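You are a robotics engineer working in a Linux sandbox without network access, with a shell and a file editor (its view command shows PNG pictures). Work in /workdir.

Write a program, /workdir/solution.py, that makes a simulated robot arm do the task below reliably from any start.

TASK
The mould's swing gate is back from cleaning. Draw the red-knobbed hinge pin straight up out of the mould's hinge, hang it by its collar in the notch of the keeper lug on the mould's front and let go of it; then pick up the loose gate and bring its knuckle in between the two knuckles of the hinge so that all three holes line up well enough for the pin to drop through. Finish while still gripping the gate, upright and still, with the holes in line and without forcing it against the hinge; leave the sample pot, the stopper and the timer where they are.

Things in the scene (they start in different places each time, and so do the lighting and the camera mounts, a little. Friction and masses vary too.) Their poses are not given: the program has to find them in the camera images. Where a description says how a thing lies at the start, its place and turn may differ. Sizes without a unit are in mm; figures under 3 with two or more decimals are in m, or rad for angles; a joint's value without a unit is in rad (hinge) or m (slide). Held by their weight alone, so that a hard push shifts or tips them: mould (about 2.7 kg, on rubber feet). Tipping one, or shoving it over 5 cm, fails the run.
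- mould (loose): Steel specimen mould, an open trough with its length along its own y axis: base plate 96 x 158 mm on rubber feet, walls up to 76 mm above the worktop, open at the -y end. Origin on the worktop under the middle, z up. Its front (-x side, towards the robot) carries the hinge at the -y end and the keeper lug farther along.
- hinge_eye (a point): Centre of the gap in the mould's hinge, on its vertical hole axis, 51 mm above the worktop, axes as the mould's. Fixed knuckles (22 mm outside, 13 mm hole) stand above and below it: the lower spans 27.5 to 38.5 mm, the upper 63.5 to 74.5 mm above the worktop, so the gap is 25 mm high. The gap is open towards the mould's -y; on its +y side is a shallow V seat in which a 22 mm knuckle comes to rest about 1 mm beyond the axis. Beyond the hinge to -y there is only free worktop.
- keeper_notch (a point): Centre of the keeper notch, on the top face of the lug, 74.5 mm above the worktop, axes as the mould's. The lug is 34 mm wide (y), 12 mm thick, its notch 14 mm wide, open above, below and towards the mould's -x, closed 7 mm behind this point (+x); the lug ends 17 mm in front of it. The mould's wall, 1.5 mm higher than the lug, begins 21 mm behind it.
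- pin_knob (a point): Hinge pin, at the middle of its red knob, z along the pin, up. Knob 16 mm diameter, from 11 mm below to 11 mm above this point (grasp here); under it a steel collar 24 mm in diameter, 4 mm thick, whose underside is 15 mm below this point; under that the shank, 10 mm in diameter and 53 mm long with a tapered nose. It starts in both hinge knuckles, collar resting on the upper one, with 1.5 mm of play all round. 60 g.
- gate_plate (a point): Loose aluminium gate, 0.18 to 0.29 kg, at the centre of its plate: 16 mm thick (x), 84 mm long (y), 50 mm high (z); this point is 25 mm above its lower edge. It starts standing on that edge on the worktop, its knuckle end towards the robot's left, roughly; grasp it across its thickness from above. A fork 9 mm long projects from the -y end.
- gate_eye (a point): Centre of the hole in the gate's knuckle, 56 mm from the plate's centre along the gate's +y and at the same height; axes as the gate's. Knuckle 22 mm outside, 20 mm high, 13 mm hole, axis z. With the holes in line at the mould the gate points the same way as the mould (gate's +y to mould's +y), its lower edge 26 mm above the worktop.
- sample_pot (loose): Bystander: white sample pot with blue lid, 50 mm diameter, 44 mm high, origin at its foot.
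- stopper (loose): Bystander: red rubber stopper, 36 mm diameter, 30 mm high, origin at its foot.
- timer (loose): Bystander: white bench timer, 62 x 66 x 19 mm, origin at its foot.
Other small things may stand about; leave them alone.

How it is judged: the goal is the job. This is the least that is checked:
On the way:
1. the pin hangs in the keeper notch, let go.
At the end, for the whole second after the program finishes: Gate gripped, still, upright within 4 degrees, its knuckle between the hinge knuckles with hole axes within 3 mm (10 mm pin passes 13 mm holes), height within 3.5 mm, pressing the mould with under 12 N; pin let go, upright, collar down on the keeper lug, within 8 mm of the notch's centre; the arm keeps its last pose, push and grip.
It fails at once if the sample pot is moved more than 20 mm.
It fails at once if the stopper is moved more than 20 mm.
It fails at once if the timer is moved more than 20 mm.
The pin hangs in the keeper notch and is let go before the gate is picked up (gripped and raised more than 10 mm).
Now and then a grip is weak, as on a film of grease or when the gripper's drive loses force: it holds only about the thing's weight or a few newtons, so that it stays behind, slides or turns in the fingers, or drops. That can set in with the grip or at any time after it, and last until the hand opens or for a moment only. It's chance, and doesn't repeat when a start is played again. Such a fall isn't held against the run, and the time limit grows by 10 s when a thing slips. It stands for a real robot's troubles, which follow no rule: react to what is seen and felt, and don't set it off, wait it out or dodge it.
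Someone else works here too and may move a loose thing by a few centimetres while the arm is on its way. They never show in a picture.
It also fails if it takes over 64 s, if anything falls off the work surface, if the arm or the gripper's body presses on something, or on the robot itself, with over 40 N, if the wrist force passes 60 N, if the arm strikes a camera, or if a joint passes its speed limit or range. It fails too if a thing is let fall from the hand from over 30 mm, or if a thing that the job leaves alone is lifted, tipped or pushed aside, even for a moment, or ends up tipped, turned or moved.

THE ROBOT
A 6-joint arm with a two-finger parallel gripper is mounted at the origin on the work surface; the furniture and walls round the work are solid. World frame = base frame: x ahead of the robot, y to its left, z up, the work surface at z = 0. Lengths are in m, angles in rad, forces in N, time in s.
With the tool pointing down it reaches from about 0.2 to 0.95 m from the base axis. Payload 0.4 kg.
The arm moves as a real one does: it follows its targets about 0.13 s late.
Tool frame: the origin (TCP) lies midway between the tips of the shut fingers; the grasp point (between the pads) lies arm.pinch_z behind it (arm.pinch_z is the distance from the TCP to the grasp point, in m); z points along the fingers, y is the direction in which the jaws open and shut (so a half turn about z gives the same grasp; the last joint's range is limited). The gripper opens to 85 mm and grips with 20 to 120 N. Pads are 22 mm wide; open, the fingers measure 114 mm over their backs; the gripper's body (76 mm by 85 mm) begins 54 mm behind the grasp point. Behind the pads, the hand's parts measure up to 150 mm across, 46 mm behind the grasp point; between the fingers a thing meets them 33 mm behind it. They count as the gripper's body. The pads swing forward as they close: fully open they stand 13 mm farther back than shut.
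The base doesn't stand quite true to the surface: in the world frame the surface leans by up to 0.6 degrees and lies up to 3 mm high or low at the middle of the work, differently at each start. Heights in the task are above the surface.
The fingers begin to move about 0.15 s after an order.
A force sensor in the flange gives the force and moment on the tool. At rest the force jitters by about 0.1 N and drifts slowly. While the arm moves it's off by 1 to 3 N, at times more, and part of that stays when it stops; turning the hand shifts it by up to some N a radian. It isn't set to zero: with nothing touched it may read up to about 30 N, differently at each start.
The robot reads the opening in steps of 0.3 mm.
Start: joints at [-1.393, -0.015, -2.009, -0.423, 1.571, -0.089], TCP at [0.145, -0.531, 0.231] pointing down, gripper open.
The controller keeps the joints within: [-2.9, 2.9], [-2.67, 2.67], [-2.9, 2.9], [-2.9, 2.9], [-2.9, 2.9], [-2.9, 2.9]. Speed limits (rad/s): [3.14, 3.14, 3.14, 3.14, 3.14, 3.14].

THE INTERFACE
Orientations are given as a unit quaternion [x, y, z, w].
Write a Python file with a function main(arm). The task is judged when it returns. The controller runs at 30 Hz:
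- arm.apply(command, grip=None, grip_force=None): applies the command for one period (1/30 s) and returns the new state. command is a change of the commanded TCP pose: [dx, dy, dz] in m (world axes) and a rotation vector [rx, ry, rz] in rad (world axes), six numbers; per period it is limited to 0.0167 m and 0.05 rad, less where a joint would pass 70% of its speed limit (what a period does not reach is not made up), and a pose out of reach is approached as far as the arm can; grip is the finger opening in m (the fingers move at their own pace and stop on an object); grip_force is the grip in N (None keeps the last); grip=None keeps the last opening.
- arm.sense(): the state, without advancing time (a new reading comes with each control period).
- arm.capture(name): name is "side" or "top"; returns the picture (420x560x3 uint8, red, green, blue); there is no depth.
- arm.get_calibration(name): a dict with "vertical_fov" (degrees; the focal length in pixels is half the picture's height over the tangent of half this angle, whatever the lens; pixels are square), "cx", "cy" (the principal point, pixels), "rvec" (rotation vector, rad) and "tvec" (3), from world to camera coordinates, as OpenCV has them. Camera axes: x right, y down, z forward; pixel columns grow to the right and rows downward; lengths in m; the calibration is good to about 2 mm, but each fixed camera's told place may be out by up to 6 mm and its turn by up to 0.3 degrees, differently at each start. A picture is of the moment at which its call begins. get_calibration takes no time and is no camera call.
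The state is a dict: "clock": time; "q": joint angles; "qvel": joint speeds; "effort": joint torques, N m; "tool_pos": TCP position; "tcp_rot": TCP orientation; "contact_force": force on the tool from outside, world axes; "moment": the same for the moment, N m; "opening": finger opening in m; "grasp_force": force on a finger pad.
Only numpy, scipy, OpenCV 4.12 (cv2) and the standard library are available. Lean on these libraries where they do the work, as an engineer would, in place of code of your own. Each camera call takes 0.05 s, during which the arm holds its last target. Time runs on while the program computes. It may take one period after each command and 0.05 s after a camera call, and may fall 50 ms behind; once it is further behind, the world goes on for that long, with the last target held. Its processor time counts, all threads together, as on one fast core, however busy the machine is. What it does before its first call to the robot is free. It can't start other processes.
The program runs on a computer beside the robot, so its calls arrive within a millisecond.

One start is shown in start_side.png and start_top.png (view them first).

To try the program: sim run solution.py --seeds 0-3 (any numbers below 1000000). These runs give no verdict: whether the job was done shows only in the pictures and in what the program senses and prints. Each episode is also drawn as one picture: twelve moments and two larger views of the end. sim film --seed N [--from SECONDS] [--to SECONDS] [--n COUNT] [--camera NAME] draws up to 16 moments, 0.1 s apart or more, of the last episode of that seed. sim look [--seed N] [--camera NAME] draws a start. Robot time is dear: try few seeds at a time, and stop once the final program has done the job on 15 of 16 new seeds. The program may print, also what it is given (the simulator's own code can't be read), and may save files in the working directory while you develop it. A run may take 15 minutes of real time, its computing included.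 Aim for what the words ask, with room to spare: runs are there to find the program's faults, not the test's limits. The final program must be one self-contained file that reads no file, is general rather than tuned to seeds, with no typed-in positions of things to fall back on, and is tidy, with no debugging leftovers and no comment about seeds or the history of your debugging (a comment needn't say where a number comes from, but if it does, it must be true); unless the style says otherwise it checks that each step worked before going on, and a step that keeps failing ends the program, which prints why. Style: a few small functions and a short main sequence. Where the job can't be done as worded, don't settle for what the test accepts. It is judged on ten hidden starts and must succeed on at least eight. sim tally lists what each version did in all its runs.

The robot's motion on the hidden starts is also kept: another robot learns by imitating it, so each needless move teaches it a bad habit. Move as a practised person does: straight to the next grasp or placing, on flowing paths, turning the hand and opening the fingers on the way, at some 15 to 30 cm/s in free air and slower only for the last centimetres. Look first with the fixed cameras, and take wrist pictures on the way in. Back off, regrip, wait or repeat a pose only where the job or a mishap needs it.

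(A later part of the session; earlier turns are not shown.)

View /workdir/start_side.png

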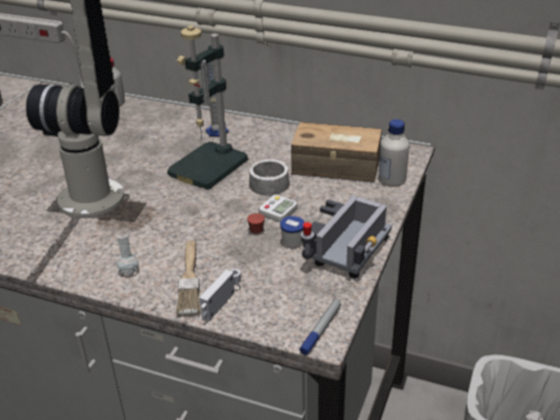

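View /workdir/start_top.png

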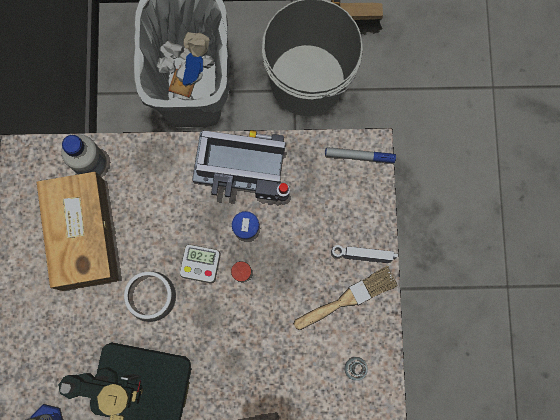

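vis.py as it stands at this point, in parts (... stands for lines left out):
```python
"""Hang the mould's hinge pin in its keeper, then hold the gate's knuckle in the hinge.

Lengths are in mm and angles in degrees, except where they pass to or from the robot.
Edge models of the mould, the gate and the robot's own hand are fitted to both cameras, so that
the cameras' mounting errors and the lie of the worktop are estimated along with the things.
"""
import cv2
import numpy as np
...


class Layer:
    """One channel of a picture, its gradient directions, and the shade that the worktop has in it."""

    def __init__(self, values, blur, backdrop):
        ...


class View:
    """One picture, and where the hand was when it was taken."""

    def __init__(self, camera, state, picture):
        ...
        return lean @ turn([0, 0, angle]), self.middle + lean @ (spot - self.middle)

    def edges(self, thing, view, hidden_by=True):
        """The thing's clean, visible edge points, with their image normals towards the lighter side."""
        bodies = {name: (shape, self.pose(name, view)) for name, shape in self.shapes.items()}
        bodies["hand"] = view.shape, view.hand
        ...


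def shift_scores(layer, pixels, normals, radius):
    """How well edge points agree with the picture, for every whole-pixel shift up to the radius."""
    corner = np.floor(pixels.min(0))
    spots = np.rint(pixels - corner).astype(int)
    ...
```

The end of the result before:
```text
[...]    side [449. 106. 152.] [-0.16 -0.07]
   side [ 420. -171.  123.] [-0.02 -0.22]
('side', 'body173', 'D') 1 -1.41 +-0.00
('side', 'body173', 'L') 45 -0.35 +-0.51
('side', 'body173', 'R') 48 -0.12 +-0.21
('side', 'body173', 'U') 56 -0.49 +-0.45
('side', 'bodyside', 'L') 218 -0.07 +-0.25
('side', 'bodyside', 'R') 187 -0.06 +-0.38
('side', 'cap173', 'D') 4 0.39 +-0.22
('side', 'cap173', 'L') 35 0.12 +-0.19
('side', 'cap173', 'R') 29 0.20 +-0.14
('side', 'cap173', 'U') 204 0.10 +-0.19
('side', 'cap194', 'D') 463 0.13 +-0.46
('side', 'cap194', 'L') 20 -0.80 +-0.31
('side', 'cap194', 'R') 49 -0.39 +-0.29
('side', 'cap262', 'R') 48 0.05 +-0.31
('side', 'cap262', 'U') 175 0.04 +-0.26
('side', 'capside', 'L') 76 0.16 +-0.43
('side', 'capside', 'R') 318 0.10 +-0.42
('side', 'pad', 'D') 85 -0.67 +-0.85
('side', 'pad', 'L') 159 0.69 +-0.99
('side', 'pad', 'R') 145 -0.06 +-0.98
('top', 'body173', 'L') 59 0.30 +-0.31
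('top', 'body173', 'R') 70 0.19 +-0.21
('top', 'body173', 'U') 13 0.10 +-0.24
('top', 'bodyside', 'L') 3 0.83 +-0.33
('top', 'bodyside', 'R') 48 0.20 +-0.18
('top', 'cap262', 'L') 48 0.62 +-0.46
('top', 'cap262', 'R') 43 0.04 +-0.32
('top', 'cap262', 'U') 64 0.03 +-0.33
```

```bash
cd /workdir; cat > solution.py <<'E'
"""Hang the mould's hinge pin in its keeper, then hold the gate's knuckle in the hinge.

Edge models of the mould, the gate and the robot's own hand are fitted to both cameras, so the
cameras' mounting errors and the lie of the worktop are estimated along with the things' poses.
Lengths are in mm and angles in degrees, except where they pass to or from the robot.
"""
import cv2
import numpy as np
from scipy.ndimage import uniform_filter1d
from scipy.spatial.transform import Rotation

cv2.setNumThreads(1)


class Failure(Exception):
    """A step cannot be done."""


# ------------------------------------------------------------------ geometry

UP = np.array([0.0, 0.0, 1.0])
TOOL_TO_HAND = np.array([[0, -1, 0], [-1, 0, 0], [0, 0, -1]], float)


def turn(x=0.0, y=0.0, z=0.0):
    return cv2.Rodrigues(np.radians([float(x), y, z]))[0]


def heading(rotation):
    return np.degrees(np.arctan2(rotation[1, 0], rotation[0, 0]))


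def place(pose, points):
    return np.asarray(points) @ pose[0].T + pose[1]


def hand_pose(state):
    """The hand's frame: at the TCP, x along the jaws' travel, z up the wrist."""
    return Rotation.from_quat(state["tcp_rot"]).as_matrix() @ TOOL_TO_HAND, state["tool_pos"] * 1000


def box(x0, x1, y0, y1):
    return np.array([[x0, y0], [x1, y0], [x1, y1], [x0, y1]], float)


def disc(radius, sides=16):
    angles = np.arange(sides) * 2 * np.pi / sides
    return radius * np.c_[np.cos(angles), np.sin(angles)]


DARK, GREY, STEEL, BRIGHT, UNKNOWN = 0.15, 0.5, 0.7, 0.9, np.nan


class Shape:
    """Upright convex prisms (outline, bottom, top, shade). Those of UNKNOWN shade only hide things."""

    def __init__(self, *prisms):
        self.solids, starts, spans = [], [], []
        for outline, bottom, top, shade in prisms:
            outward = (np.roll(outline, -1, axis=0) - outline)[:, ::-1] * [1, -1]
            sides = np.c_[outward, np.zeros(len(outline)), (outward * outline).sum(1)]
            self.solids.append((np.float32([[0, 0, 1, top], [0, 0, -1, -bottom], *sides]), shade))
            low, high = (np.insert(outline, 2, z, axis=1) for z in (bottom, top))
            starts += [low, high, low]
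            spans += [np.roll(low, -1, axis=0) - low, np.roll(high, -1, axis=0) - high, high - low]
        starts, spans = np.vstack(starts), np.vstack(spans)
        lengths = np.linalg.norm(spans, axis=1)
        counts = np.maximum(1, lengths // 5).astype(int)
        edge = np.repeat(np.arange(len(counts)), counts)
        share = (np.arange(len(edge)) - (np.cumsum(counts) - counts)[edge] + 0.5) / counts[edge]
        self.points = starts[edge] + spans[edge] * share[:, None]
        self.tangents = spans[edge] / lengths[edge, None]

    def paint(self, pose, eye, rays, depth, shade):
        """Cast rays from the eye; where this shape is the nearest, overwrite depth and shade."""
        eye, rays = np.float32((eye - pose[1]) @ pose[0]), np.float32(rays @ pose[0]).T
        for faces, tone in self.solids:
            rate = faces[:, :3] @ rays + 1e-9
            reach = (faces[:, 3] - faces[:, :3] @ eye)[:, None] / rate
            enter = np.where(rate < 0, reach, 0).max(0)
            hit = (enter < np.where(rate > 0, reach, np.inf).min(0)) & (enter < depth)
            depth[hit] = enter[hit]
            shade[hit] = tone * np.where(enter[hit] == reach[0, hit], 1.0, 0.5)


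# The mould's origin is on the worktop under the hinge axis; the gate's is the centre of its eye.
MOULD = Shape((box(14.4, 25.6, 8.4, 157.6), 25, 75.7, STEEL), (box(76.4, 87.6, 8.4, 157.6), 25, 75.7, STEEL),
              (box(25, 77, 146.4, 157.6), 25, 75.7, STEEL), (box(3, 99, 4, 162), 13, 25, GREY),
              (box(-11, 15, 11, 48), 27.5, 74.5, DARK), (box(0, 15, 101, 115), 62.5, 74.5, DARK),
              (box(-24, 15, 91, 101), 62.5, 74.5, DARK), (box(-24, 15, 115, 125), 62.5, 74.5, DARK),
              (disc(11), 63.5, 74.5, DARK), (disc(11), 27.5, 38.5, DARK),
              (box(88, 104, 10, 76), 30, 62, UNKNOWN))
GATE = Shape((box(-7.7, 7.7, -97.7, -14.3), -24.7, 24.7, BRIGHT), (disc(10.9), -9.8, 9.8, BRIGHT),
             (box(-4, 4, -107, -98), -16, 16, UNKNOWN), (box(-6, 6, -14, -8), -10, 10.5, UNKNOWN))
FOREARM = Shape((box(-450, -20, -33, 33), 195, 265, UNKNOWN), (box(-450, -170, -90, 45), 190, 380, UNKNOWN))


def hand_shape(opening):
    half = opening / 2
    tip = 56.9 - np.sqrt(57.1 ** 2 - (half - 4.9) ** 2)
    return Shape((box(half - 1, half + 10, -12, 12), tip - 1, tip + 37, UNKNOWN),
                 (box(-half - 10, 1 - half, -12, 12), tip - 1, tip + 37, UNKNOWN),
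                 (box(-half - 20, half + 20, -15, 15), tip + 34, 70, UNKNOWN),
                 (box(-68, 68, -15, 15), 55, 112, UNKNOWN), (disc(37), 70, 135, UNKNOWN),
                 (disc(37.3, 32), 135, 172.5, DARK), (disc(23.5, 24), 172.5, 194, 0.6),
                 (disc(23.8, 32), 194, 262, DARK), (disc(27), 208, 222, UNKNOWN))


# ------------------------------------------------------------------ seeing

class Layer:
    """One channel of a picture, its gradient directions, and the shade that the worktop has in it."""

    def __init__(self, values, blur, backdrop):
        self.values, self.backdrop = cv2.GaussianBlur(values, (0, 0), blur), backdrop
        gx, gy = (cv2.Sobel(self.values, cv2.CV_32F, *order, scale=1 / 8) for order in ((1, 0), (0, 1)))
        norm = cv2.magnitude(gx, gy) + 0.08
        self.slope = cv2.merge([gx / norm, gy / norm])

    def shift_scores(self, pixels, normals, radius):
        """How well edge points agree with the picture, for every whole-pixel shift up to the radius."""
        corner = np.floor(pixels.min(0))
        spots = np.rint(pixels - corner).astype(int)
        size = spots.max(0) + 1
        template = np.zeros((size[1], size[0], 2), np.float32)
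        np.add.at(template, (spots[:, 1], spots[:, 0]), normals)
        crop = cv2.warpAffine(self.slope, np.c_[np.eye(2), radius - corner], size + 2 * radius,
                              flags=cv2.INTER_NEAREST)
        return cv2.matchTemplate(crop, template, cv2.TM_CCORR)

    def edge_offsets(self, pixels, normals, expected):
        """The offset along each normal of the steepest rise near the expected one, and its strength."""
        steps = np.arange(-3, 3.1, 0.5)
        spots = pixels[:, None] + normals[:, None] * (expected[:, None] + steps)[..., None]
        sideways = normals[:, None, ::-1] * [0.8, -0.8]
        profile = sum(cv2.remap(self.values, np.float32(spots + side * sideways), None, cv2.INTER_CUBIC)
                      for side in (-1, 1)) / 2
        rise = profile[:, 2:] - profile[:, :-2]
        peak = rise[:, 1:-1].argmax(1) + 1
        before, top, after = (rise[np.arange(len(peak)), peak + k] for k in (-1, 0, 1))
        good = (top > np.maximum(before, after)) & (top > 0)
        fine = good * (after - before) / np.maximum(2 * top - before - after, 1e-9) / 4
        return expected + steps[peak + 1] + fine, good * top ** 2 / (top ** 2 + 0.08 ** 2)


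class View:
    """One picture, and where the hand was when it was taken."""

    def __init__(self, camera, state, picture):
        self.camera, self.hand, self.picture = camera, hand_pose(state), picture
        self.hand_shape = hand_shape(state["opening"] * 1000)
        colour = np.float32(picture) / np.float32(picture[::4, ::4].mean())
        self.grey = self.metal = Layer(cv2.cvtColor(colour, cv2.COLOR_RGB2GRAY), 0.9, GREY)
        if camera == "side":
            # Cancelling the worktop's warm tint also cancels the shadows on it; bare metal stays light.
            middle = colour[170:290:2, 150:350:2]
            warmth = np.median(middle[..., 0] / (middle[..., 2] + 0.01))
            self.metal = Layer(5 * (colour[..., 2] * warmth - colour[..., 0]), 0.7, 0.0)

    def layer(self, thing):
        return self.grey if thing == "hand" else self.metal

    def blobs(self, channel, ratio):
        """Centres and radii of the round patches in which one colour outweighs the others by the ratio."""
        planes = list(cv2.split(cv2.blur(self.picture, (3, 3))))
        mask = np.uint8(planes.pop(channel) > ratio * np.maximum(*planes) + 8)
        for contour in cv2.findContours(mask, cv2.RETR_EXTERNAL, cv2.CHAIN_APPROX_NONE)[0]:
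            centre, radius = cv2.minEnclosingCircle(contour)
            if cv2.contourArea(contour) > 1.8 * radius ** 2:
                yield np.array(centre), radius


# Cameras: turn and shift. Worktop: height and lean. Hand: its true place less the reported one.
# Mould and gate: x, y and yaw. Held (the gate in the hand): y, z and pitch between the pads.
SLOTS = {"top": slice(0, 6), "side": slice(6, 12), "worktop": slice(12, 15), "hand": slice(15, 18),
         "mould": slice(18, 21), "gate": slice(21, 24), "held": slice(24, 27)}
SPREAD = np.array(2 * [0.15, 0.15, 0.15, 3, 3, 3] + [2.5, 0.3, 0.3] + 3 * [0.6] + 2 * [4, 4, 2] + [1.5, 0.8, 0.3])
PICTURE_MIDDLE = np.array([280, 210])


class Scene:
    """Kalman estimate of everything in SLOTS."""

    def __init__(self, arm):
        self.told = {name: arm.get_calibration(name) for name in ("top", "side")}
        self.x, self.cov = np.zeros(len(SPREAD)), np.diag(SPREAD ** 2)
        self.shapes = {"mould": MOULD, "gate": GATE}
        self.bystanders = {}
        self.middle = self.unproject("top", PICTURE_MIDDLE, 0)

    def __getitem__(self, name):
        return self.x[SLOTS[name]]

    def restart(self, name, value):
        """Give a part of the estimate a new, uncertain value."""
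        slot = SLOTS[name]
        self.x[slot], self.cov[slot], self.cov[:, slot] = value, 0, 0
        self.cov[slot, slot] = np.diag(SPREAD[slot] ** 2)

    def camera(self, name, x):
        told, error = self.told[name], x[SLOTS[name]]
        twist = turn(*error[:3])
        return (twist @ cv2.Rodrigues(np.array(told["rvec"]))[0], twist @ told["tvec"] * 1000 + error[3:],
                PICTURE_MIDDLE[1] / np.tan(np.radians(told["vertical_fov"] / 2)), np.array([told["cx"], told["cy"]]))

    def project(self, name, points, x):
        rotation, shift, focal, centre = self.camera(name, x)
        seen = points @ rotation.T + shift
        return seen[..., :2] / seen[..., 2:] * focal + centre

    def rays(self, name, pixels):
        rotation, shift, focal, centre = self.camera(name, self.x)
        return -shift @ rotation, np.insert((pixels - centre) / focal, 2, 1, axis=-1) @ rotation

    def unproject(self, name, pixel, height):
        eye, ray = self.rays(name, pixel)
        return eye + ray * (height - eye[2]) / ray[2]

    def pose(self, thing, view=None, x=None):
        x = self.x if x is None else x
        if thing == "hand":
            return view.hand[0], view.hand[1] + x[SLOTS["hand"]]
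        a, b, angle = x[SLOTS[thing]]
        if thing == "held":
            hand = self.pose("hand", view, x)
            return hand[0] @ turn(x=angle), place(hand, [0, a, b])
        height, *lean = x[SLOTS["worktop"]]
        lean, spot = turn(*lean), np.array([a, b, height + (25 if thing == "gate" else 0)])
        return lean @ turn(z=angle), self.middle + lean @ (spot - self.middle)

    def point(self, thing, point):
        return place(self.pose(thing), point)

    def pixels(self, thing, view, points, x):
        return self.project(view.camera, place(self.pose(thing, view, x), points), x)

    def edges(self, thing, view):
        """The thing's clean, visible edge points, with their image normals towards the lighter side."""
        bodies = {name: (shape, self.pose(name, view)) for name, shape in self.shapes.items()}
        bodies["hand"] = view.hand_shape, view.hand
        bodies["forearm"] = FOREARM, (turn(z=heading(view.hand[1][:, None])), view.hand[1])
        shape, pose = bodies[thing]
        pixels = self.project(view.camera, place(pose, shape.points), self.x)
        along = self.project(view.camera, place(pose, shape.points + shape.tangents), self.x) - pixels
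        length = np.linalg.norm(along, axis=1)
        normals = along[:, ::-1] * [1, -1] / length[:, None]
        keep = np.flatnonzero((length > 0.15) & (abs(pixels - PICTURE_MIDDLE) < PICTURE_MIDDLE - 5).all(1))

        def contrast(offset, seen):
            eye, rays = self.rays(view.camera, np.vstack([pixels[keep] + s * normals[keep] for s in (-offset, offset)]))
            depth, shade = np.full(len(rays), np.inf), np.full(len(rays), view.layer(thing).backdrop)
            for body, body_pose in seen:
                body.paint(body_pose, eye, rays, depth, shade)
            return shade[len(keep):] - shade[:len(keep)]

        own = contrast(0.05, [bodies[thing]])
        normals[keep[own < 0]] *= -1
        keep = keep[abs(own) > 0.1]
        keep = keep[contrast(1.7, bodies.values()) > 0.1]
        return shape.points[keep], normals[keep]

    def search(self, thing, views, reach, angles):
        """The best of a grid of poses round the present one, and how well it shows (0 to 1)."""
        slot, best = SLOTS[thing], (self[thing].copy(), 0.0)
        steps = np.arange(-reach, reach + 1, 1.5, dtype=np.float32)
        grid, moves = np.stack(np.meshgrid(steps, steps), -1), np.eye(len(self.x))[slot]
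        outlines = [(view, *self.edges(thing, view)) for view in views]
        outlines = [outline for outline in outlines if len(outline[1])]
        for angle in angles if outlines else []:
            x, total = self.x + angle * moves[2], 0
            for view, points, normals in outlines:
                pixels = self.pixels(thing, view, points, x)
                rates = np.float32([(self.pixels(thing, view, points, x + m) - pixels).mean(0) for m in moves[:2]])
                radius = int(abs(rates).sum(0).max() * reach) + 2
                scores = view.layer(thing).shift_scores(pixels, normals, radius)
                total = total + cv2.remap(scores, grid @ rates + radius, None, cv2.INTER_LINEAR)
            _, score, _, (column, row) = cv2.minMaxLoc(total / sum(len(outline[1]) for outline in outlines))
            if score > best[1]:
                best = x[slot] + [steps[column], steps[row], 0], score
        return best

    def fit(self, things, views, radius=0):
        """Robust Kalman update from the things' edges, first sought up to `radius` pixels away."""
        groups, jacobian, expected = [], [], []
        for thing, view in ((thing, view) for view in views for thing in things):
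            points, normals = self.edges(thing, view)
            if len(points) < 6:
                continue
            layer, pixels = view.layer(thing), self.pixels(thing, view, points, self.x)
            rates = np.zeros((len(points), len(self.x)))
            for i in np.r_[SLOTS[view.camera], SLOTS["hand" if thing == "held" else "worktop"], SLOTS[thing]]:
                nudged = self.x + 0.01 * (np.arange(len(self.x)) == i)
                rates[:, i] = ((self.pixels(thing, view, points, nudged) - pixels) * normals).sum(1) / 0.01
            shift = np.array(cv2.minMaxLoc(layer.shift_scores(pixels, normals, radius))[3]) - radius
            groups.append((layer, pixels, normals))
            jacobian.append(rates)
            expected.append(normals @ shift)
        if not groups:
            return
        splits = np.cumsum([len(rates) for rates in jacobian])[:-1]
        jacobian, expected, prior = np.vstack(jacobian), np.hstack(expected), np.linalg.inv(self.cov)
        for softness in (2.0, 1.2, 0.8, 0.8, 0.8):
            offsets, strength = np.hstack([layer.edge_offsets(pixels, normals, part) for (layer, pixels, normals), part
                                           in zip(groups, np.split(expected, splits))])
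            weighted = jacobian.T * strength / (1 + ((offsets - expected) / softness) ** 2) ** 2
            self.cov = np.linalg.inv(prior + weighted @ jacobian)
            change = self.cov @ weighted @ offsets
            expected = jacobian @ change
        self.x = self.x + change


BYSTANDERS = {"sample pot": (2, 25, 44), "stopper": (0, 18, 30)}  # colour channel, radius, height


def note_bystanders(scene, top):
    for name, (channel, radius, height) in BYSTANDERS.items():
        for pixel, size in top.blobs(channel, 1.35):
            centre, rim = (scene.unproject("top", pixel + [shift, 0], height) for shift in (0, size))
            if abs(np.linalg.norm(rim - centre) - radius) < 2.5:
                scene.bystanders[name] = pixel


def locate(scene, thing, views, reach, angles):
    pose, score = scene.search(thing, views, reach, angles)
    if score < 0.15:
        raise Failure(f"the {thing} cannot be seen standing on the worktop")
    scene.restart(thing, pose)


def survey(arm):
    """Find everything before the arm moves."""
    scene = Scene(arm)
    side, top = (View(camera, arm.sense(), arm.capture(camera)) for camera in ("side", "top"))
    for thing, shape, span in (("mould", MOULD, 40), ("gate", GATE, 60)):
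        scene.shapes = {thing: shape}
        scene.restart(thing, [*scene.middle[:2], 0])
        locate(scene, thing, [top], 270, range(-span, span + 1, 5))
        locate(scene, thing, [top], 15, range(-6, 7, 2))
    scene.shapes = {"mould": MOULD, "gate": GATE}
    scene.fit(scene.shapes, [side, top], radius=10)
    note_bystanders(scene, top)
    return scene


def update(scene, views, things, radius=2):
    """Correct the cameras by the hand's outline, then find the things again, wherever they have got to."""
    scene.restart("hand", 0)
    scene.fit(["hand"], views, radius)
    for thing in things:
        locate(scene, thing, views, 60, range(-24, 25, 4))
    scene.fit(things, views, radius=1)
    note_bystanders(scene, views[-1])


def knob_shows(scene, top, seat):
    """Whether the pin's knob is seen standing over a point of the mould."""
    expected = scene.project("top", scene.point("mould", seat + 97 * UP), scene.x)
    return any(np.linalg.norm(pixel - expected) < 3.5 and 2.5 < size < 8 for pixel, size in top.blobs(0, 1.6))


# ------------------------------------------------------------------ moving

PERIOD, LAG, ACCELERATION, TURN_RATE = 1 / 30, 0.125, 700.0, 50.0


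class Hand:
    """Moves the downward-pointing hand along smooth paths, and stops it when something is amiss."""

    def __init__(self, arm):
        self.arm, self.state = arm, arm.sense()
        self.rotation, self.position = hand_pose(self.state)
        self.yaw, self.speed, self.loaded = heading(self.rotation), 0.0, False
        self.sent = [(self.state["clock"], *self.position)]
        self.forces = [self.state["contact_force"]]
        self.views = []

    def step(self, position, yaw, **grip):
        """One control period. On slow, free stretches the arm's following error is trimmed away."""
        spin = Rotation.from_matrix(turn(z=yaw) @ self.rotation.T).as_rotvec()
        spin *= min(1, 0.048 / (np.linalg.norm(spin) + 1e-9))
        move = position - self.position
        if self.speed < 70 and np.linalg.norm(self.forces[-1] - np.median(self.forces[-20:], 0)) < 2:
            times, *path = np.transpose(self.sent[-12:])
            due = [np.interp(self.state["clock"] - LAG, times, axis) for axis in path]
            move = move + 0.08 * np.clip(due - hand_pose(self.state)[1], -1.5, 1.5)
        self.state = self.arm.apply(np.r_[move / 1000, spin], **grip)
        self.position, self.yaw = position, yaw
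        self.rotation = Rotation.from_rotvec(spin).as_matrix() @ self.rotation
        self.sent.append((self.state["clock"], *position))
        self.forces.append(self.state["contact_force"])

    def follow(self, waypoints, yaw=None, speed=260, end_speed=0, limit=15, blend=15, look=False, **grip):
        """Pass through the waypoints, rounding the corners; with `look`, take both pictures near the end.

        Returns False if it stopped short: for a force over the limit, or because the load is gone.
        """
        corners = np.array([self.position, *waypoints])
        marks = np.r_[0, np.cumsum(np.linalg.norm(np.diff(corners, axis=0), axis=1) + 1e-6)]
        length, along = marks[-1], np.linspace(0, marks[-1], int(marks[-1]) + 2)
        path = np.pad([np.interp(along, marks, axis) for axis in corners.T], ((0, 0), (blend, blend)),
                      "reflect", reflect_type="odd")
        path = uniform_filter1d(path, 2 * blend + 1)[:, blend:-blend]
        first_yaw, swing = self.yaw, 0 if yaw is None else yaw - self.yaw
        speed = min(speed, max(5, TURN_RATE * length / (abs(swing) + 1e-6)))
        cameras, self.views = ["side", "top"] if look else [], []
        zero, done, change = np.median(self.forces[-7:], 0), 0.0, ACCELERATION * PERIOD
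        while done < length or cameras:
            braking = np.sqrt(end_speed ** 2 + 1.5 * ACCELERATION * (length - done))
            self.speed = min(max(speed, self.speed - change), self.speed + change, braking)
            done = min(length, done + self.speed * PERIOD)
            share = done / length
            self.step(np.array([np.interp(done, along, axis) for axis in path]),
                      first_yaw + swing * share ** 2 * (3 - 2 * share), **grip)
            if np.linalg.norm(self.forces[-1] - zero) > limit or (self.loaded and not self.holds()):
                self.halt()
                return False
            if cameras and length - done <= 0.1 * self.speed * (len(cameras) - 1):
                camera = cameras.pop(0)
                self.views.append(View(camera, self.arm.sense(), self.arm.capture(camera)))
        self.speed = min(self.speed, end_speed)
        return True

    def halt(self):
        """Take the target back to where the hand is."""
        while True:
            back = hand_pose(self.state)[1] - self.position
            self.step(self.position + back * min(1, 15 / (np.linalg.norm(back) + 1e-9)), self.yaw)
            if np.linalg.norm(back) < 15:
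                self.speed = 0.0
                return

    def wait(self, periods, **grip):
        self.speed = 0.0
        for _ in range(periods):
            self.step(self.position, self.yaw, **grip)

    def holds(self):
        """Whether the fingers are on something about 16 mm thick, as the knob and the gate both are."""
        return 0.012 < self.state["opening"] < 0.019

    def close(self, force):
        for _ in range(30):
            self.wait(1, grip=0.0, grip_force=force)
            if self.state["opening"] < 0.019 and self.state["grasp_force"] > 0.7 * force:
                break
        self.loaded = self.holds()
        return self.loaded

    def release(self):
        self.loaded = False
        for _ in range(30):
            self.wait(1, grip=OPENING)
            if self.state["opening"] > 0.021:
                break


# ------------------------------------------------------------------ the job

OPENING, ATTEMPTS = 0.036, 4
HINGE, NOTCH = np.array([0.0, 0.0, 0.0]), np.array([-7.0, 108.0, 0.0])  # in the mould's frame
EYE_HEIGHT, KNOB_GRASP_HEIGHT, PIN_LIFT = 51, 84, 78
GATE_GRASP = np.array([0.0, -54.0, -11.0])  # in the gate's frame
STANDOFF = 34  # of the gate's eye from the hinge axis, before it goes in


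def grasp(hand, scene, thing, point, hover, force):
    """From the hover point just reached, follow the thing if it has moved, go down and grip."""
    for _ in range(ATTEMPTS):
        target, yaw = scene.point(thing, point), scene[thing][2]
        if np.linalg.norm((target - hand.position)[:2]) < 10 and abs(yaw - hand.yaw) < 6:
            arrived = hand.follow([target + 0.6 * hover * UP, target], yaw, 120, limit=10, blend=8)
            return arrived and hand.close(force)
        if not hand.follow([target + hover * UP], yaw, look=True):
            return False
        update(scene, hand.views, [thing])
    return False


def fly_to(hand, scene, thing, point, height, hover):
    """Arc over everything to a hover point above a point of the thing, and look on the way down."""
    target = scene.point(thing, point)
    over = [[*target[:2], height], target + hover * UP]
    if hand.position[2] < height - 20:
        over.insert(0, [*hand.position[:2], height])
    if not hand.follow(over, scene[thing][2], end_speed=50, look=True, grip=OPENING):
        raise Failure(f"the hand met something on its way to the {thing}")
    update(scene, hand.views, [thing])


def approach(hand, scene):
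    """Come most of the way to the pin, showing the hand to both cameras."""
    goal = scene.point("mould", HINGE + 145 * UP)
    part = 1 - 130 / np.linalg.norm(goal - hand.position)
    if not hand.follow([hand.position + part * (goal - hand.position)], scene["mould"][2],
                       end_speed=220, look=True, grip=OPENING):
        raise Failure("the hand met something on its way to the mould")
    update(scene, hand.views, ["mould"], radius=10)


def hang_pin(hand, scene):
    """Draw the pin from the hinge and lower it into the notch until its collar is felt to land."""
    knob = HINGE + KNOB_GRASP_HEIGHT * UP
    fly_to(hand, scene, "mould", knob, 145, 38)
    if not grasp(hand, scene, "mould", knob, 38, force=30):
        return
    start = hand.position
    seat = start + scene.point("mould", NOTCH) - scene.point("mould", HINGE)
    if not hand.follow([start + PIN_LIFT * UP, seat + PIN_LIFT * UP, seat + 60 * UP], speed=220, end_speed=70):
        return
    for aside in (0, 3, -3):
        over = seat + scene.pose("mould")[0][:, 1] * aside
        _ = (hand.follow([over + 58 * UP, over + 18 * UP], speed=90, end_speed=35, limit=6, blend=3)
             and hand.follow([over + 2.5 * UP], speed=35, end_speed=12, limit=4)
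             and hand.follow([over - 3 * UP], speed=12, limit=2.5))
        if hand.position[2] < seat[2] + 22 or not hand.holds():
            return
        hand.follow([hand.position + 12 * UP], speed=80, limit=40)
    raise Failure("the pin does not go into the notch")


def clearance(scene, position, yaw):
    """The least level gap between the bystanders and the gate and fingers, with the hand so placed."""
    gaps = [np.inf]
    for name, pixel in scene.bystanders.items():
        _, radius, height = BYSTANDERS[name]
        x, y, _ = (scene.unproject("top", pixel, height) - position) @ turn(z=yaw)
        along = y - scene["held"][0]
        gaps += [np.hypot(x, along - np.clip(along, -101, 3)) - 8 - radius, np.hypot(x, y) - 20 - radius]
    return min(gaps)


def hinge_target(scene, yaw, back=0):
    """Where the hand must be for the gate's eye to stand `back` short of the hinge's."""
    eye = scene.point("mould", HINGE + EYE_HEIGHT * UP)
    return eye - turn(z=yaw) @ [0, scene["held"][0] + back, scene["held"][1]] - scene["hand"]


def choose_yaw(scene):
    """The mould's yaw, swung about the hinge only as far as a bystander in the gate's way demands."""
    yaws = scene["mould"][2] + np.array(sorted(range(-51, 52, 3), key=abs))
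    return max(yaws, key=lambda yaw: min(7, *(clearance(scene, hinge_target(scene, yaw, back), yaw)
                                              for back in (0, STANDOFF / 2, STANDOFF))))


def still_seated(hand, scene):
    """Look at the mould and the held gate; False if the gate has shifted in the fingers."""
    update(scene, hand.views, ["mould"])
    pose, score = scene.search("held", hand.views, 30, range(-18, 19, 3))
    _, near_score = scene.search("held", hand.views, 1.5, (-1, 0, 1))
    if near_score < max(0.1, 0.8 * score):
        return False
    scene.fit(["held"], hand.views)
    return True


def carry_gate(hand, scene):
    """Lift the gripped gate and bring it to the hinge's mouth, over any bystander in the way."""
    start, first_yaw, yaw = hand.position, hand.yaw, choose_yaw(scene)
    goal = hinge_target(scene, yaw, STANDOFF)
    free = all(clearance(scene, start + s * (goal - start), first_yaw + s * (yaw - first_yaw)) > 6
               for s in np.linspace(0, 1, 15))
    height = goal[2] + (0 if free else 34)
    if not (hand.follow([[*start[:2], height - 8]], speed=130, end_speed=60, look=True) and still_seated(hand, scene)):
        return False
    return hand.follow([[*start[:2], height], [*goal[:2], height], goal], yaw, 220, blend=10, look=True)


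def insert_gate(hand, scene):
    """Slide the knuckle in between the hinge's until the holes are in line."""
    for _ in range(ATTEMPTS):
        if not still_seated(hand, scene):
            return False
        if np.linalg.norm(hinge_target(scene, hand.yaw, STANDOFF) - hand.position) < 6:
            break
        yaw = choose_yaw(scene)
        if not hand.follow([hinge_target(scene, yaw, STANDOFF)], yaw, 120, limit=8, look=True):
            return False
    path = [hinge_target(scene, hand.yaw, back) for back in (27, 0)]
    if not hand.follow(path, speed=35, limit=5, blend=4):
        if not hand.holds() or np.linalg.norm(path[-1] - hand.position) > 3:
            hand.follow([hinge_target(scene, hand.yaw, STANDOFF)], speed=60, limit=30)
            return False
        hand.follow([hand.position - turn(z=hand.yaw)[:, 1]], speed=10, limit=30)
    hand.wait(4)
    if hand.follow([hand.position], look=True) and still_seated(hand, scene):
        if np.linalg.norm(hinge_target(scene, hand.yaw) - hand_pose(hand.state)[1]) < 2.5:
            return True
    hand.follow([hinge_target(scene, hand.yaw, STANDOFF)], speed=60, limit=30)
    return False


def set_gate_down(hand, scene):
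    """Stand the gate on the worktop under the hand, let go, and note where it should now be."""
    eye = hand.position + turn(z=hand.yaw) @ [0, scene["held"][0], 0]
    scene.restart("gate", [*eye[:2], hand.yaw])
    hand.follow([scene.point("gate", GATE_GRASP) - UP], speed=40, limit=5)
    hand.release()


def fit_gate(hand, scene):
    """Pick up the gate and hold it in the hinge. If that fails, it is left standing on the worktop."""
    if not grasp(hand, scene, "gate", GATE_GRASP, 62, force=70):
        hand.release()
        return False
    rotation, position = hand_pose(hand.state)
    gate_rotation, eye = scene.pose("gate")
    pitch = np.degrees(np.arcsin((rotation.T @ gate_rotation)[2, 1]))
    scene.restart("held", [*((eye - position) @ rotation)[1:], pitch])
    scene.shapes = {"mould": MOULD, "held": GATE}
    if carry_gate(hand, scene) and insert_gate(hand, scene):
        return True
    set_gate_down(hand, scene)
    scene.shapes = {"mould": MOULD, "gate": GATE}
    return False


def stow_pin(hand, scene):
    """Hang the pin and go on to the gate, from over which the keeper can be seen."""
    for _ in range(ATTEMPTS):
        hang_pin(hand, scene)
        hand.release()
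        if not hand.follow([hand.position + 25 * UP], end_speed=120, look=True):
            raise Failure("the hand is caught on the pin")
        update(scene, hand.views, ["gate"])
        fly_to(hand, scene, "gate", GATE_GRASP, max(hand.position[2] + 21, 125), 62)
        update(scene, hand.views, ["mould"])
        if knob_shows(scene, hand.views[-1], NOTCH):
            return
        if not knob_shows(scene, hand.views[-1], HINGE):
            raise Failure("the pin has fallen and is neither in the keeper nor in the hinge")
    raise Failure("the pin keeps staying in the hinge")


def main(arm):
    try:
        scene = survey(arm)
        hand = Hand(arm)
        approach(hand, scene)
        stow_pin(hand, scene)
        for _ in range(ATTEMPTS):
            if fit_gate(hand, scene):
                print("Done: the pin hangs in the keeper and the gate's hole is in line with the hinge's.")
                return
            fly_to(hand, scene, "gate", GATE_GRASP, 80, 62)
        raise Failure("the gate keeps slipping or does not go into the hinge")
    except Failure as failure:
        print(f"Stopped: {failure}.")
E
cat > harness.py <<'E'
import pickle,time,os,sys
exec(open('/workdir/solution.py').read())
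np.set_printoptions(precision=2,suppress=True,linewidth=170)
_main=main; G={}
class Rec:
    def __init__(s,arm): s.a=arm; s.L=[]; s.P=[]; s.cal={c:arm.get_calibration(c) for c in ('top','side')}
    def apply(s,c,**k): r=s.a.apply(c,**k); s.L.append((r,np.array(c),k)); return r
    def sense(s): return s.a.sense()
    def get_calibration(s,c): return s.a.get_calibration(c)
    def capture(s,c): st=s.a.sense(); im=s.a.capture(c); s.P.append((c,st,im)); return im
LOG=[]
def log(*a): LOG.append('%.2f '%G['arm'].sense()['clock']+' '.join(str(x) for x in a))
def wrap(name):
    f=globals()[name]
    def g(*a,**k):
        r=f(*a,**k)
        for x in a:
            if isinstance(x,Hand): G['hand']=x
            if isinstance(x,Scene): G['scene']=x
        log(name,r,G['scene'].x[12:] if name in('update','still_seated') else ''); G[name]=r; return r
    globals()[name]=g
for n in 'update still_seated grasp hang_pin knob_shows choose_yaw carry_gate insert_gate set_gate_down fit_gate'.split(): wrap(n)
_s=Scene.search
def s2(self,thing,views,reach,angles):
    r=_s(self,thing,views,reach,angles); log('   search',thing,reach,r[0]-self[thing],round(r[1],2)); return r
Scene.search=s2
_f=Hand.follow
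def f2(self,w,*a,**k):
    r=_f(self,w,*a,**k)
    if not r: log('   follow stopped',self.position-w[-1],self.forces[-2]-self.forces[-10],self.state['opening'])
    return r
Hand.follow=f2
PROBE=1
def probe(arm):
    h,sc=G['hand'],G['scene']; out={}
    h.wait(20); c=h.position; R=sc.pose('mould')[0]; c0=hand_pose(h.state)[1]
    for n,d in (('up',[0,0,5]),('down',[0,0,-5]),('in',[0,5,0])):
        h.wait(8); ok=_f(h,[c+R@d],speed=4,limit=1.5); out[n]=(hand_pose(arm.L[-2][0])[1]-c0)@R; fr=(h.forces[-2]-h.forces[-12])@R
        if n!='in': _f(h,[c],speed=20,limit=30)
    # settle into the V seat by nulling the side force
    _f(h,[c-R[:,1]*2],speed=20,limit=30); h.wait(12); z=np.mean(h.forces[-4:],0); h.speed=100
    for i in range(75):
        f=(h.forces[-1]-z)@R; h.speed=100; h.step(h.position+R@np.clip([0.03*f[0],0.03*(4+f[1]),0],-.15,.15),h.yaw)
    out['seat']=(hand_pose(h.state)[1]-c0)@R
    print('PROBE up %.1f down %.1f (z centre %.1f) first touch y %.1f seat'%(out['up'][2],out['down'][2],(out['up'][2]+out['down'][2])/2,out['in'][1]),out['seat'],'F',f,'swing %.0f'%(h.yaw-sc['mould'][2]))
    if PROBE>1:
        _f(h,[hinge_target(sc,h.yaw,STANDOFF)],speed=60,limit=30); set_gate_down(h,sc); p=h.position
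        _f(h,[p+UP*55]); h.wait(14,grip=0.,grip_force=20); h.wait(8); top=sc.point('gate',[0,-54,25])
        _f(h,[top+6*UP],speed=50,limit=6); h.wait(6); _f(h,[top-6*UP],speed=4,limit=1.5)
        out['table']=hand_pose(arm.L[-2][0])[1]-[0,0,50]; print('PROBE true table minus estimate %.2f'%(out['table'][2]+50-top[2]))
    return out
def main(arm):
    r=G['arm']=Rec(arm); out=None
    try:
        _main(r); n=len(r.L); print('t=%.1f'%r.sense()['clock'],G['scene'].x[:15])
        if PROBE and G.get('fit_gate'): k=len(LOG); out=probe(r); del LOG[k:]
    finally:
        key='%d_%d'%(time.time()%100000,abs(int(r.cal['top']['tvec'][1]*1e6))); print('rec',key)
        open('/workdir/d/log_%s.txt'%key,'w').write('\n'.join(LOG)+'\n')
        pickle.dump((r.cal,r.L,r.P,out),open('/workdir/d/r_%s.pkl'%key,'wb'))
E
sed 's/^PROBE=1/PROBE=2/' harness.py > h2.py; sim run h2.py --seeds 0,3,4,12; cat d/log_*
```

```text
seed 0: ran (28.96 s, 0.86 s of it while the program computed)
  peaks (forces smoothed over 0.04 s; joint_speed as a share of its limit): {'wrist_N': 6.1, 'joint_speed': 0.36}
  printed:
    Done: the pin hangs in the keeper and the gate's hole is in line with the hinge's.
    t=17.4 [ 0.02  0.13  0.1  -2.7  -4.06 -1.75  0.22 -0.1   0.02  1.29  1.8   6.27  0.55  0.47 -0.03]
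    PROBE up 3.1 down 0.8 (z centre 1.9) first touch y 0.7 seat [0.54 0.89 0.68] F [ 0.33 -4.83 -1.29] swing 33
    PROBE true table minus estimate 2.26
    rec 13805_495659
seed 3: ran (25.26 s, 0.82 s of it while the program computed)
  peaks (forces smoothed over 0.04 s; joint_speed as a share of its limit): {'wrist_N': 6.63, 'joint_speed': 0.24}; upsets: ['gate was moved 25 mm at 1.8 s']
  printed:
    Done: the pin hangs in the keeper and the gate's hole is in line with the hinge's.
    t=13.5 [-0.04  0.19 -0.15  0.17 -1.98 -2.33 -0.05  0.15  0.07  0.6   1.45  5.36 -5.32  0.05 -0.78]
    PROBE up 3.6 down -1.7 (z centre 0.9) first touch y -0.6 seat [-0.06  1.37  0.87] F [ 0.09 -6.28 -1.23] swing 0
    PROBE true table minus estimate 2.62
    rec 13792_475785
seed 4: ran (24.97 s, 0.93 s of it while the program computed)
  peaks (forces smoothed over 0.04 s; joint_speed as a share of its limit): {'wrist_N': 7.6, 'joint_speed': 0.32}
  printed:
    Done: the pin hangs in the keeper and the gate's hole is in line with the hinge's.
    t=13.2 [-0.21  0.07  0.14 -2.81  1.32  3.31  0.14 -0.13 -0.06 -0.86  2.39  1.79  0.35  0.15  0.7 ]
    PROBE up 3.2 down 0.1 (z centre 1.7) first touch y 0.4 seat [-0.22  0.49  0.16] F [ 0.57 -5.57  0.72] swing -15
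    PROBE true table minus estimate 2.15
    rec 13794_499849
seed 12: ran (30.53 s, 0.83 s of it while the program computed)
  peaks (forces smoothed over 0.04 s; joint_speed as a share of its limit): {'wrist_N': 5.54, 'joint_speed': 0.31}
  printed:
    Done: the pin hangs in the keeper and the gate's hole is in line with the hinge's.
    t=18.2 [ 0.1  -0.02  0.15 -2.86  2.04 -0.51  0.07 -0.23 -0.07 -0.07 -1.28  5.78 -2.46  0.26 -0.12]
    PROBE up 2.8 down -2.4 (z centre 0.2) first touch y 1.2 seat [-0.4   1.82 -0.72] F [-1.1  -5.07  1.9 ] swing -0
    PROBE true table minus estimate 3.59
    rec 13807_482992
seed 0 drawn, picture: /workdir/pics/film_9_0.png
seed 3 drawn, picture: /workdir/pics/film_9_3.png
seed 4 drawn, picture: /workdir/pics/film_9_4.png
seed 12 drawn, picture: /workdir/pics/film_9_12.png
4 run
0.23    search mould 270 [42.  61.5  5. ] 0.48
0.23    search mould 15 [-3.  3. -2.] 0.58
0.56    search gate 270 [ -13.5 -124.5   -5. ] 0.67
0.56    search gate 15 [ 1.5  0.  -2. ] 0.75
2.96    search mould 60 [0. 0. 0.] 0.52
3.01 update None [  -4.03   -0.05   -0.5     0.06   -0.23    0.18  520.48   35.94    2.83  467.94 -154.94   -6.71    0.      0.      0.  ]
3.88    search mould 60 [0. 0. 0.] 0.52
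3.88 update None [  -4.38   -0.03   -0.57   -0.04   -0.25   -0.09  520.67   36.36    2.87  467.92 -154.47   -6.72    0.      0.      0.  ]
4.61 grasp True 
6.97    follow stopped [0.55 0.1  5.49] [-1.99 -0.72  3.78] 0.014508
6.97 hang_pin None 
7.58    search gate 60 [-12.   22.5   0. ] 0.68
7.58 update None [  -4.06   -0.01   -0.55   -0.04    0.09   -0.34  520.79   36.27    2.87  455.39 -132.38   -6.78    0.      0.      0.  ]
9.47    search gate 60 [0. 0. 0.] 0.56
9.47 update None [  -4.44    0.04   -0.55    0.08    0.05    0.35  520.86   36.38    2.87  455.49 -132.43   -6.81    0.      0.      0.  ]
9.56    search mould 60 [0. 0. 0.] 0.55
9.56 update None [  -4.84    0.05   -0.61    0.06    0.04    0.26  520.95   36.53    2.86  455.49 -132.33   -6.82    0.      0.      0.  ]
9.56 knob_shows True 
10.53 grasp True 
10.53 choose_yaw 2.857783028024183 
10.89    search mould 60 [0. 0. 0.] 0.54
10.89 update None [  -5.16    0.06   -0.67   -0.01   -0.09    0.18  520.99   36.68    2.8   455.53 -132.19   -6.83   54.01   11.54    0.53]
10.95    search held 30 [0. 0. 0.] 0.57
10.95    search held 1.5 [0. 0. 0.] 0.57
10.95 still_seated True [  -5.1     0.06   -0.7    -0.08   -0.02    0.16  521.22   36.56    2.8   455.8  -132.3    -6.83   53.84   11.61    0.51]
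12.02 carry_gate True 
12.08    search mould 60 [0. 0. 0.] 0.56
12.08 update None [  -5.27    0.05   -0.73    0.01   -0.04    0.03  521.23   36.61    2.8   455.78 -132.23   -6.83   53.86   11.58    0.52]
12.08    search held 30 [0. 0. 0.] 0.6
12.08    search held 1.5 [0. 0. 0.] 0.6
12.13 still_seated True [  -5.21    0.06   -0.75   -0.07    0.03   -0.    521.35   36.55    2.8   455.91 -132.28   -6.84   54.     11.48    0.54]
13.43    search mould 60 [0. 0. 0.] 0.55
13.43 update None [  -5.31    0.05   -0.78    0.06   -0.06   -0.08  521.28   36.8     2.77  455.89 -132.21   -6.84   54.03   11.45    0.54]
13.49    search held 30 [0. 0. 0.] 0.56
13.49    search held 1.5 [0. 0. 1.] 0.59
13.49 still_seated True [  -5.32    0.05   -0.78    0.02   -0.07   -0.08  521.31   36.8     2.77  455.93 -132.21   -6.84   53.99   11.43    0.56]
13.49 insert_gate True 
13.49 fit_gate True 
0.23    search mould 270 [-61.5   1.5 -15. ] 0.59
0.23    search mould 15 [0. 0. 0.] 0.62
0.61    search gate 270 [ 34.5 -85.5  -5. ] 0.69
0.61    search gate 15 [0. 0. 0.] 0.7
2.61    search mould 60 [0. 0. 0.] 0.59
2.66 update None [   0.54    0.16    0.52   -0.42    0.13   -0.17  450.22  -43.31  -14.38  545.75 -130.46   -5.32    0.      0.      0.  ]
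3.49    search mould 60 [0. 0. 0.] 0.59
3.54 update None [   0.53    0.19    0.59    0.03   -0.09   -0.08  450.31  -43.3   -14.3   545.78 -130.17   -5.34    0.      0.      0.  ]
4.28 grasp True 
6.64    follow stopped [ 0.02 -0.34  4.79] [-2.1  -1.73  3.69] 0.014508
6.64 hang_pin None 
7.24    search gate 60 [0. 0. 0.] 0.73
7.24 update None [   0.37    0.16    0.61   -0.     -0.      0.07  450.3   -43.28  -14.3   545.85 -130.04   -5.4     0.      0.      0.  ]
8.81    search gate 60 [0. 0. 0.] 0.61
8.81 update None [   0.57    0.13    0.6    -0.06    0.07   -0.26  450.43  -43.37  -14.29  546.19 -130.23   -5.29    0.      0.      0.  ]
8.89    search mould 60 [0. 0. 0.] 0.63
8.89 update None [   0.6     0.13    0.64   -0.04    0.05   -0.2   450.25  -42.99  -14.45  546.26 -130.27   -5.3     0.      0.      0.  ]
8.89 knob_shows True 
9.82 grasp True 
9.82 choose_yaw -29.45015666546126 
10.46    search mould 60 [0. 0. 0.] 0.62
10.46 update None [   0.6     0.13    0.67   -0.02    0.04   -0.14  450.49  -43.08  -14.34  546.28 -130.28   -5.31   53.27   11.64    0.52]
10.52    search held 30 [0. 0. 0.] 0.58
10.52    search held 1.5 [0. 0. 0.] 0.58
10.52 still_seated True [   0.58    0.13    0.66   -0.05    0.06   -0.13  450.59  -43.09  -14.34  546.38 -130.3    -5.31   52.99   11.71    0.51]
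11.72 carry_gate True 
11.79    search mould 60 [0. 0. 0.] 0.58
11.79 update None [   0.54    0.14    0.68   -0.07   -0.1    -0.09  450.59  -43.06  -14.3   546.39 -130.22   -5.34   53.01   11.7     0.51]
11.79    search held 30 [0.  1.5 0. ] 0.57
11.84    search held 1.5 [0.  1.5 0. ] 0.57
11.84 still_seated True [   0.45    0.14    0.68   -0.13   -0.05    0.01  450.66  -43.07  -14.3   546.45 -130.24   -5.34   53.     12.1     0.46]
13.14    search mould 60 [0. 0. 0.] 0.58
13.20 update None [   0.38    0.15    0.7     0.05   -0.07   -0.04  450.55  -42.95  -14.34  546.43 -130.17   -5.36   53.01   12.09    0.46]
13.20    search held 30 [-1.5  3.   0. ] 0.47
13.20    search held 1.5 [0.  1.5 0. ] 0.42
13.20 still_seated True [   0.35    0.15    0.7     0.02   -0.04    0.02  450.58  -42.96  -14.35  546.45 -130.19   -5.36   53.01   12.2     0.45]
13.20 insert_gate True 
13.20 fit_gate True 
0.22    search mould 270 [-75.   22.5 -15. ] 0.42
0.22    search mould 15 [-1.5  1.5 -2. ] 0.59
0.53    search gate 270 [-39. -66. -30.] 0.65
0.53    search gate 15 [0. 0. 0.] 0.75
2.67    search mould 60 [0. 0. 0.] 0.57
2.72 update None [  0.89   0.46   0.     0.3    0.11  -0.12 421.53   3.88 -16.63 457.86 -87.07 -30.24   0.     0.     0.  ]
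3.55    search mould 60 [0. 0. 0.] 0.58
3.55 update None [  0.81   0.47   0.02   0.09   0.13  -0.12 421.51   3.65 -16.59 457.75 -87.15 -30.26   0.     0.     0.  ]
4.28 grasp True 
4.75    follow stopped [ -26.67 -105.93  -25.62] [-1.64 -1.04  2.23] 0.000279
4.75 hang_pin None 
5.45    search gate 60 [0. 0. 0.] 0.68
5.45 update None [  0.96   0.44   0.03  -0.     0.11  -0.15 421.54   3.5  -16.59 457.79 -86.81 -30.16   0.     0.     0.  ]
6.68    search gate 60 [0. 0. 0.] 0.57
6.68 update None [  1.01   0.44   0.02   0.06  -0.07  -0.09 421.59   3.56 -16.59 457.73 -86.94 -29.78   0.     0.     0.  ]
6.76    search mould 60 [0. 0. 0.] 0.56
6.76 update None [  0.85   0.45   0.01   0.06  -0.05  -0.06 421.52   3.85 -16.69 457.77 -86.83 -29.79   0.     0.     0.  ]
6.76 knob_shows False 
6.76 knob_shows True 
7.99    search mould 60 [0. 0. 0.] 0.58
7.99 update None [  0.68   0.46   0.02   0.12   0.13   0.01 421.54   3.74 -16.62 457.72 -86.79 -29.8    0.     0.     0.  ]
8.72 grasp True 
11.29    follow stopped [0.53 0.16 2.62] [-1.69 -1.07  3.92] 0.014508
11.29 hang_pin None 
11.89    search gate 60 [0. 0. 0.] 0.68
11.89 update None [  0.77   0.45   0.02   0.09   0.18  -0.09 421.54   3.65 -16.61 457.81 -86.79 -30.11   0.     0.     0.  ]
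13.43    search gate 60 [0. 0. 0.] 0.56
13.43 update None [  0.79   0.45   0.02  -0.03  -0.1   -0.07 421.57   3.66 -16.62 457.73 -86.75 -29.87   0.     0.     0.  ]
13.50    search mould 60 [0. 0. 0.] 0.55
13.50 update None [  0.66   0.46   0.02  -0.02  -0.08  -0.06 421.54   3.83 -16.65 457.75 -86.67 -29.88   0.     0.     0.  ]
13.50 knob_shows True 
14.43 grasp True 
14.43 choose_yaw 16.35189723646058 
14.80    search mould 60 [0. 0. 0.] 0.54
14.80 update None [  0.57   0.46   0.02   0.03  -0.07  -0.21 421.47   3.93 -16.68 457.73 -86.62 -29.89  53.33  11.63   0.77]
14.86    search held 30 [0. 0. 0.] 0.52
14.86    search held 1.5 [0. 0. 0.] 0.52
14.86 still_seated True [  0.61   0.46  -0.    -0.09   0.08  -0.23 421.65   3.8  -16.68 457.9  -86.76 -29.89  53.12  11.89   0.7 ]
15.93 carry_gate True 
15.99    search mould 60 [0. 0. 0.] 0.56
15.99 update None [  0.55   0.46  -0.01  -0.01   0.01  -0.16 421.73   3.84 -16.66 457.91 -86.74 -29.9   53.12  11.86   0.71]
15.99    search held 30 [0. 0. 0.] 0.54
15.99    search held 1.5 [ 0.  -1.5 -1. ] 0.55
15.99 still_seated True [  0.59   0.47  -0.02  -0.09   0.05  -0.16 421.85   3.83 -16.66 458.03 -86.75 -29.9   53.33  11.84   0.69]
17.34    search mould 60 [0. 0. 0.] 0.55
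17.34 update None [  0.54   0.47  -0.02   0.04  -0.03  -0.12 421.85   3.93 -16.67 458.02 -86.72 -29.9   53.34  11.81   0.69]
17.39    search held 30 [ -6.  -13.5 -12. ] 0.52
17.39    search held 1.5 [ 0.  0. -1.] 0.5
17.39 still_seated True [  0.55   0.47  -0.03   0.01  -0.05  -0.11 421.88   3.94 -16.67 458.05 -86.71 -29.9   53.34  11.8    0.7 ]
17.39 insert_gate True 
17.39 fit_gate True 
0.22    search mould 270 [ 13.5 103.5 -10. ] 0.56
0.22    search mould 15 [0. 0. 0.] 0.62
0.53    search gate 270 [103.5  39.   15. ] 0.7
0.53    search gate 15 [ 3.   1.5 -2. ] 0.75
3.00    search mould 60 [0. 0. 0.] 0.6
3.00 update None [ -1.06   0.2   -0.11  -0.02   0.2    0.05 503.43  63.31 -10.92 596.81  -1.05  14.28   0.     0.     0.  ]
3.83    search mould 60 [0. 0. 0.] 0.58
3.83 update None [ -1.39   0.25  -0.08  -0.13  -0.01   0.   503.68  63.36 -10.87 597.06  -0.89  14.28   0.     0.     0.  ]
4.57 grasp True 
5.03    follow stopped [ -16.16 -108.16  -25.24] [-0.25 -1.11  1.68] 0.000279
5.03 hang_pin None 
5.73    search gate 60 [0. 0. 0.] 0.76
5.73 update None [ -1.32   0.22  -0.07  -0.     0.    -0.06 503.76  63.38 -10.87 596.5   -0.85  14.63   0.     0.     0.  ]
7.07    search gate 60 [0. 0. 0.] 0.72
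7.07 update None [ -1.37   0.2   -0.06  -0.07   0.18   0.26 503.78  63.32 -10.86 596.27  -1.24  14.84   0.     0.     0.  ]
7.14    search mould 60 [0. 0. 0.] 0.57
7.14 update None [ -1.6    0.21  -0.09  -0.05   0.14   0.2  503.72  63.53 -10.95 596.3   -1.28  14.84   0.     0.     0.  ]
7.14 knob_shows False 
7.14 knob_shows True 
8.47    search mould 60 [0. 0. 0.] 0.58
8.47 update None [ -1.79   0.24  -0.07  -0.01  -0.07   0.06 503.63  63.59 -10.98 596.3   -1.15  14.84   0.     0.     0.  ]
9.21 grasp True 
11.78    follow stopped [-0.11  0.43  2.09] [-1.3   0.79  2.79] 0.014508
11.78 hang_pin None 
12.38    search gate 60 [0. 0. 0.] 0.77
12.38 update None [ -1.78   0.22  -0.06   0.     0.15   0.07 503.61  63.53 -10.98 596.72  -0.91  14.51   0.     0.     0.  ]
13.91    search gate 60 [0. 0. 0.] 0.72
13.91 update None [ -1.82   0.21  -0.06   0.01   0.21   0.06 503.61  63.52 -10.98 596.05  -1.41  14.99   0.     0.     0.  ]
13.98    search mould 60 [0. 0. 0.] 0.59
13.98 update None [ -1.98   0.23  -0.08   0.01   0.19   0.04 503.68  63.57 -10.97 596.05  -1.43  14.98   0.     0.     0.  ]
13.98 knob_shows True 
14.92 grasp True 
14.92 choose_yaw -10.967226422031933 
15.52    search mould 60 [0. 0. 0.] 0.65
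15.52 update None [ -2.17   0.23  -0.11   0.03   0.14   0.12 503.77  63.45 -10.96 596.04  -1.44  14.98  53.75  11.93   0.65]
15.57    search held 30 [0. 0. 0.] 0.69
15.57    search held 1.5 [ 0.  0. -1.] 0.69
15.57 still_seated True [ -2.22   0.23  -0.11   0.02   0.12   0.15 503.81  63.49 -10.96 596.09  -1.41  14.98  53.66  12.02   0.63]
16.68 carry_gate True 
16.75    search mould 60 [0. 0. 0.] 0.61
16.75 update None [ -2.29   0.25  -0.1    0.07   0.16  -0.1  503.77  63.58 -10.93 596.07  -1.39  14.98  53.66  12.     0.63]
16.80    search held 30 [0.  1.5 0. ] 0.67
16.80    search held 1.5 [ 0.  0. -1.] 0.68
16.80 still_seated True [ -2.35   0.25  -0.11   0.01   0.2   -0.05 503.84  63.58 -10.93 596.14  -1.39  14.98  53.64  12.22   0.6 ]
18.10    search mould 60 [0. 0. 0.] 0.61
18.10 update None [ -2.43   0.26  -0.11   0.15   0.04  -0.1  503.82  63.65 -10.94 596.13  -1.36  14.98  53.65  12.2    0.6 ]
18.17    search held 30 [0. 0. 0.] 0.66
18.17    search held 1.5 [ 0.  0. -1.] 0.68
18.17 still_seated True [ -2.46   0.26  -0.12   0.11   0.06  -0.04 503.87  63.64 -10.94 596.18  -1.36  14.98  53.59  12.33   0.59]
18.17 insert_gate True 
18.17 fit_gate True
```

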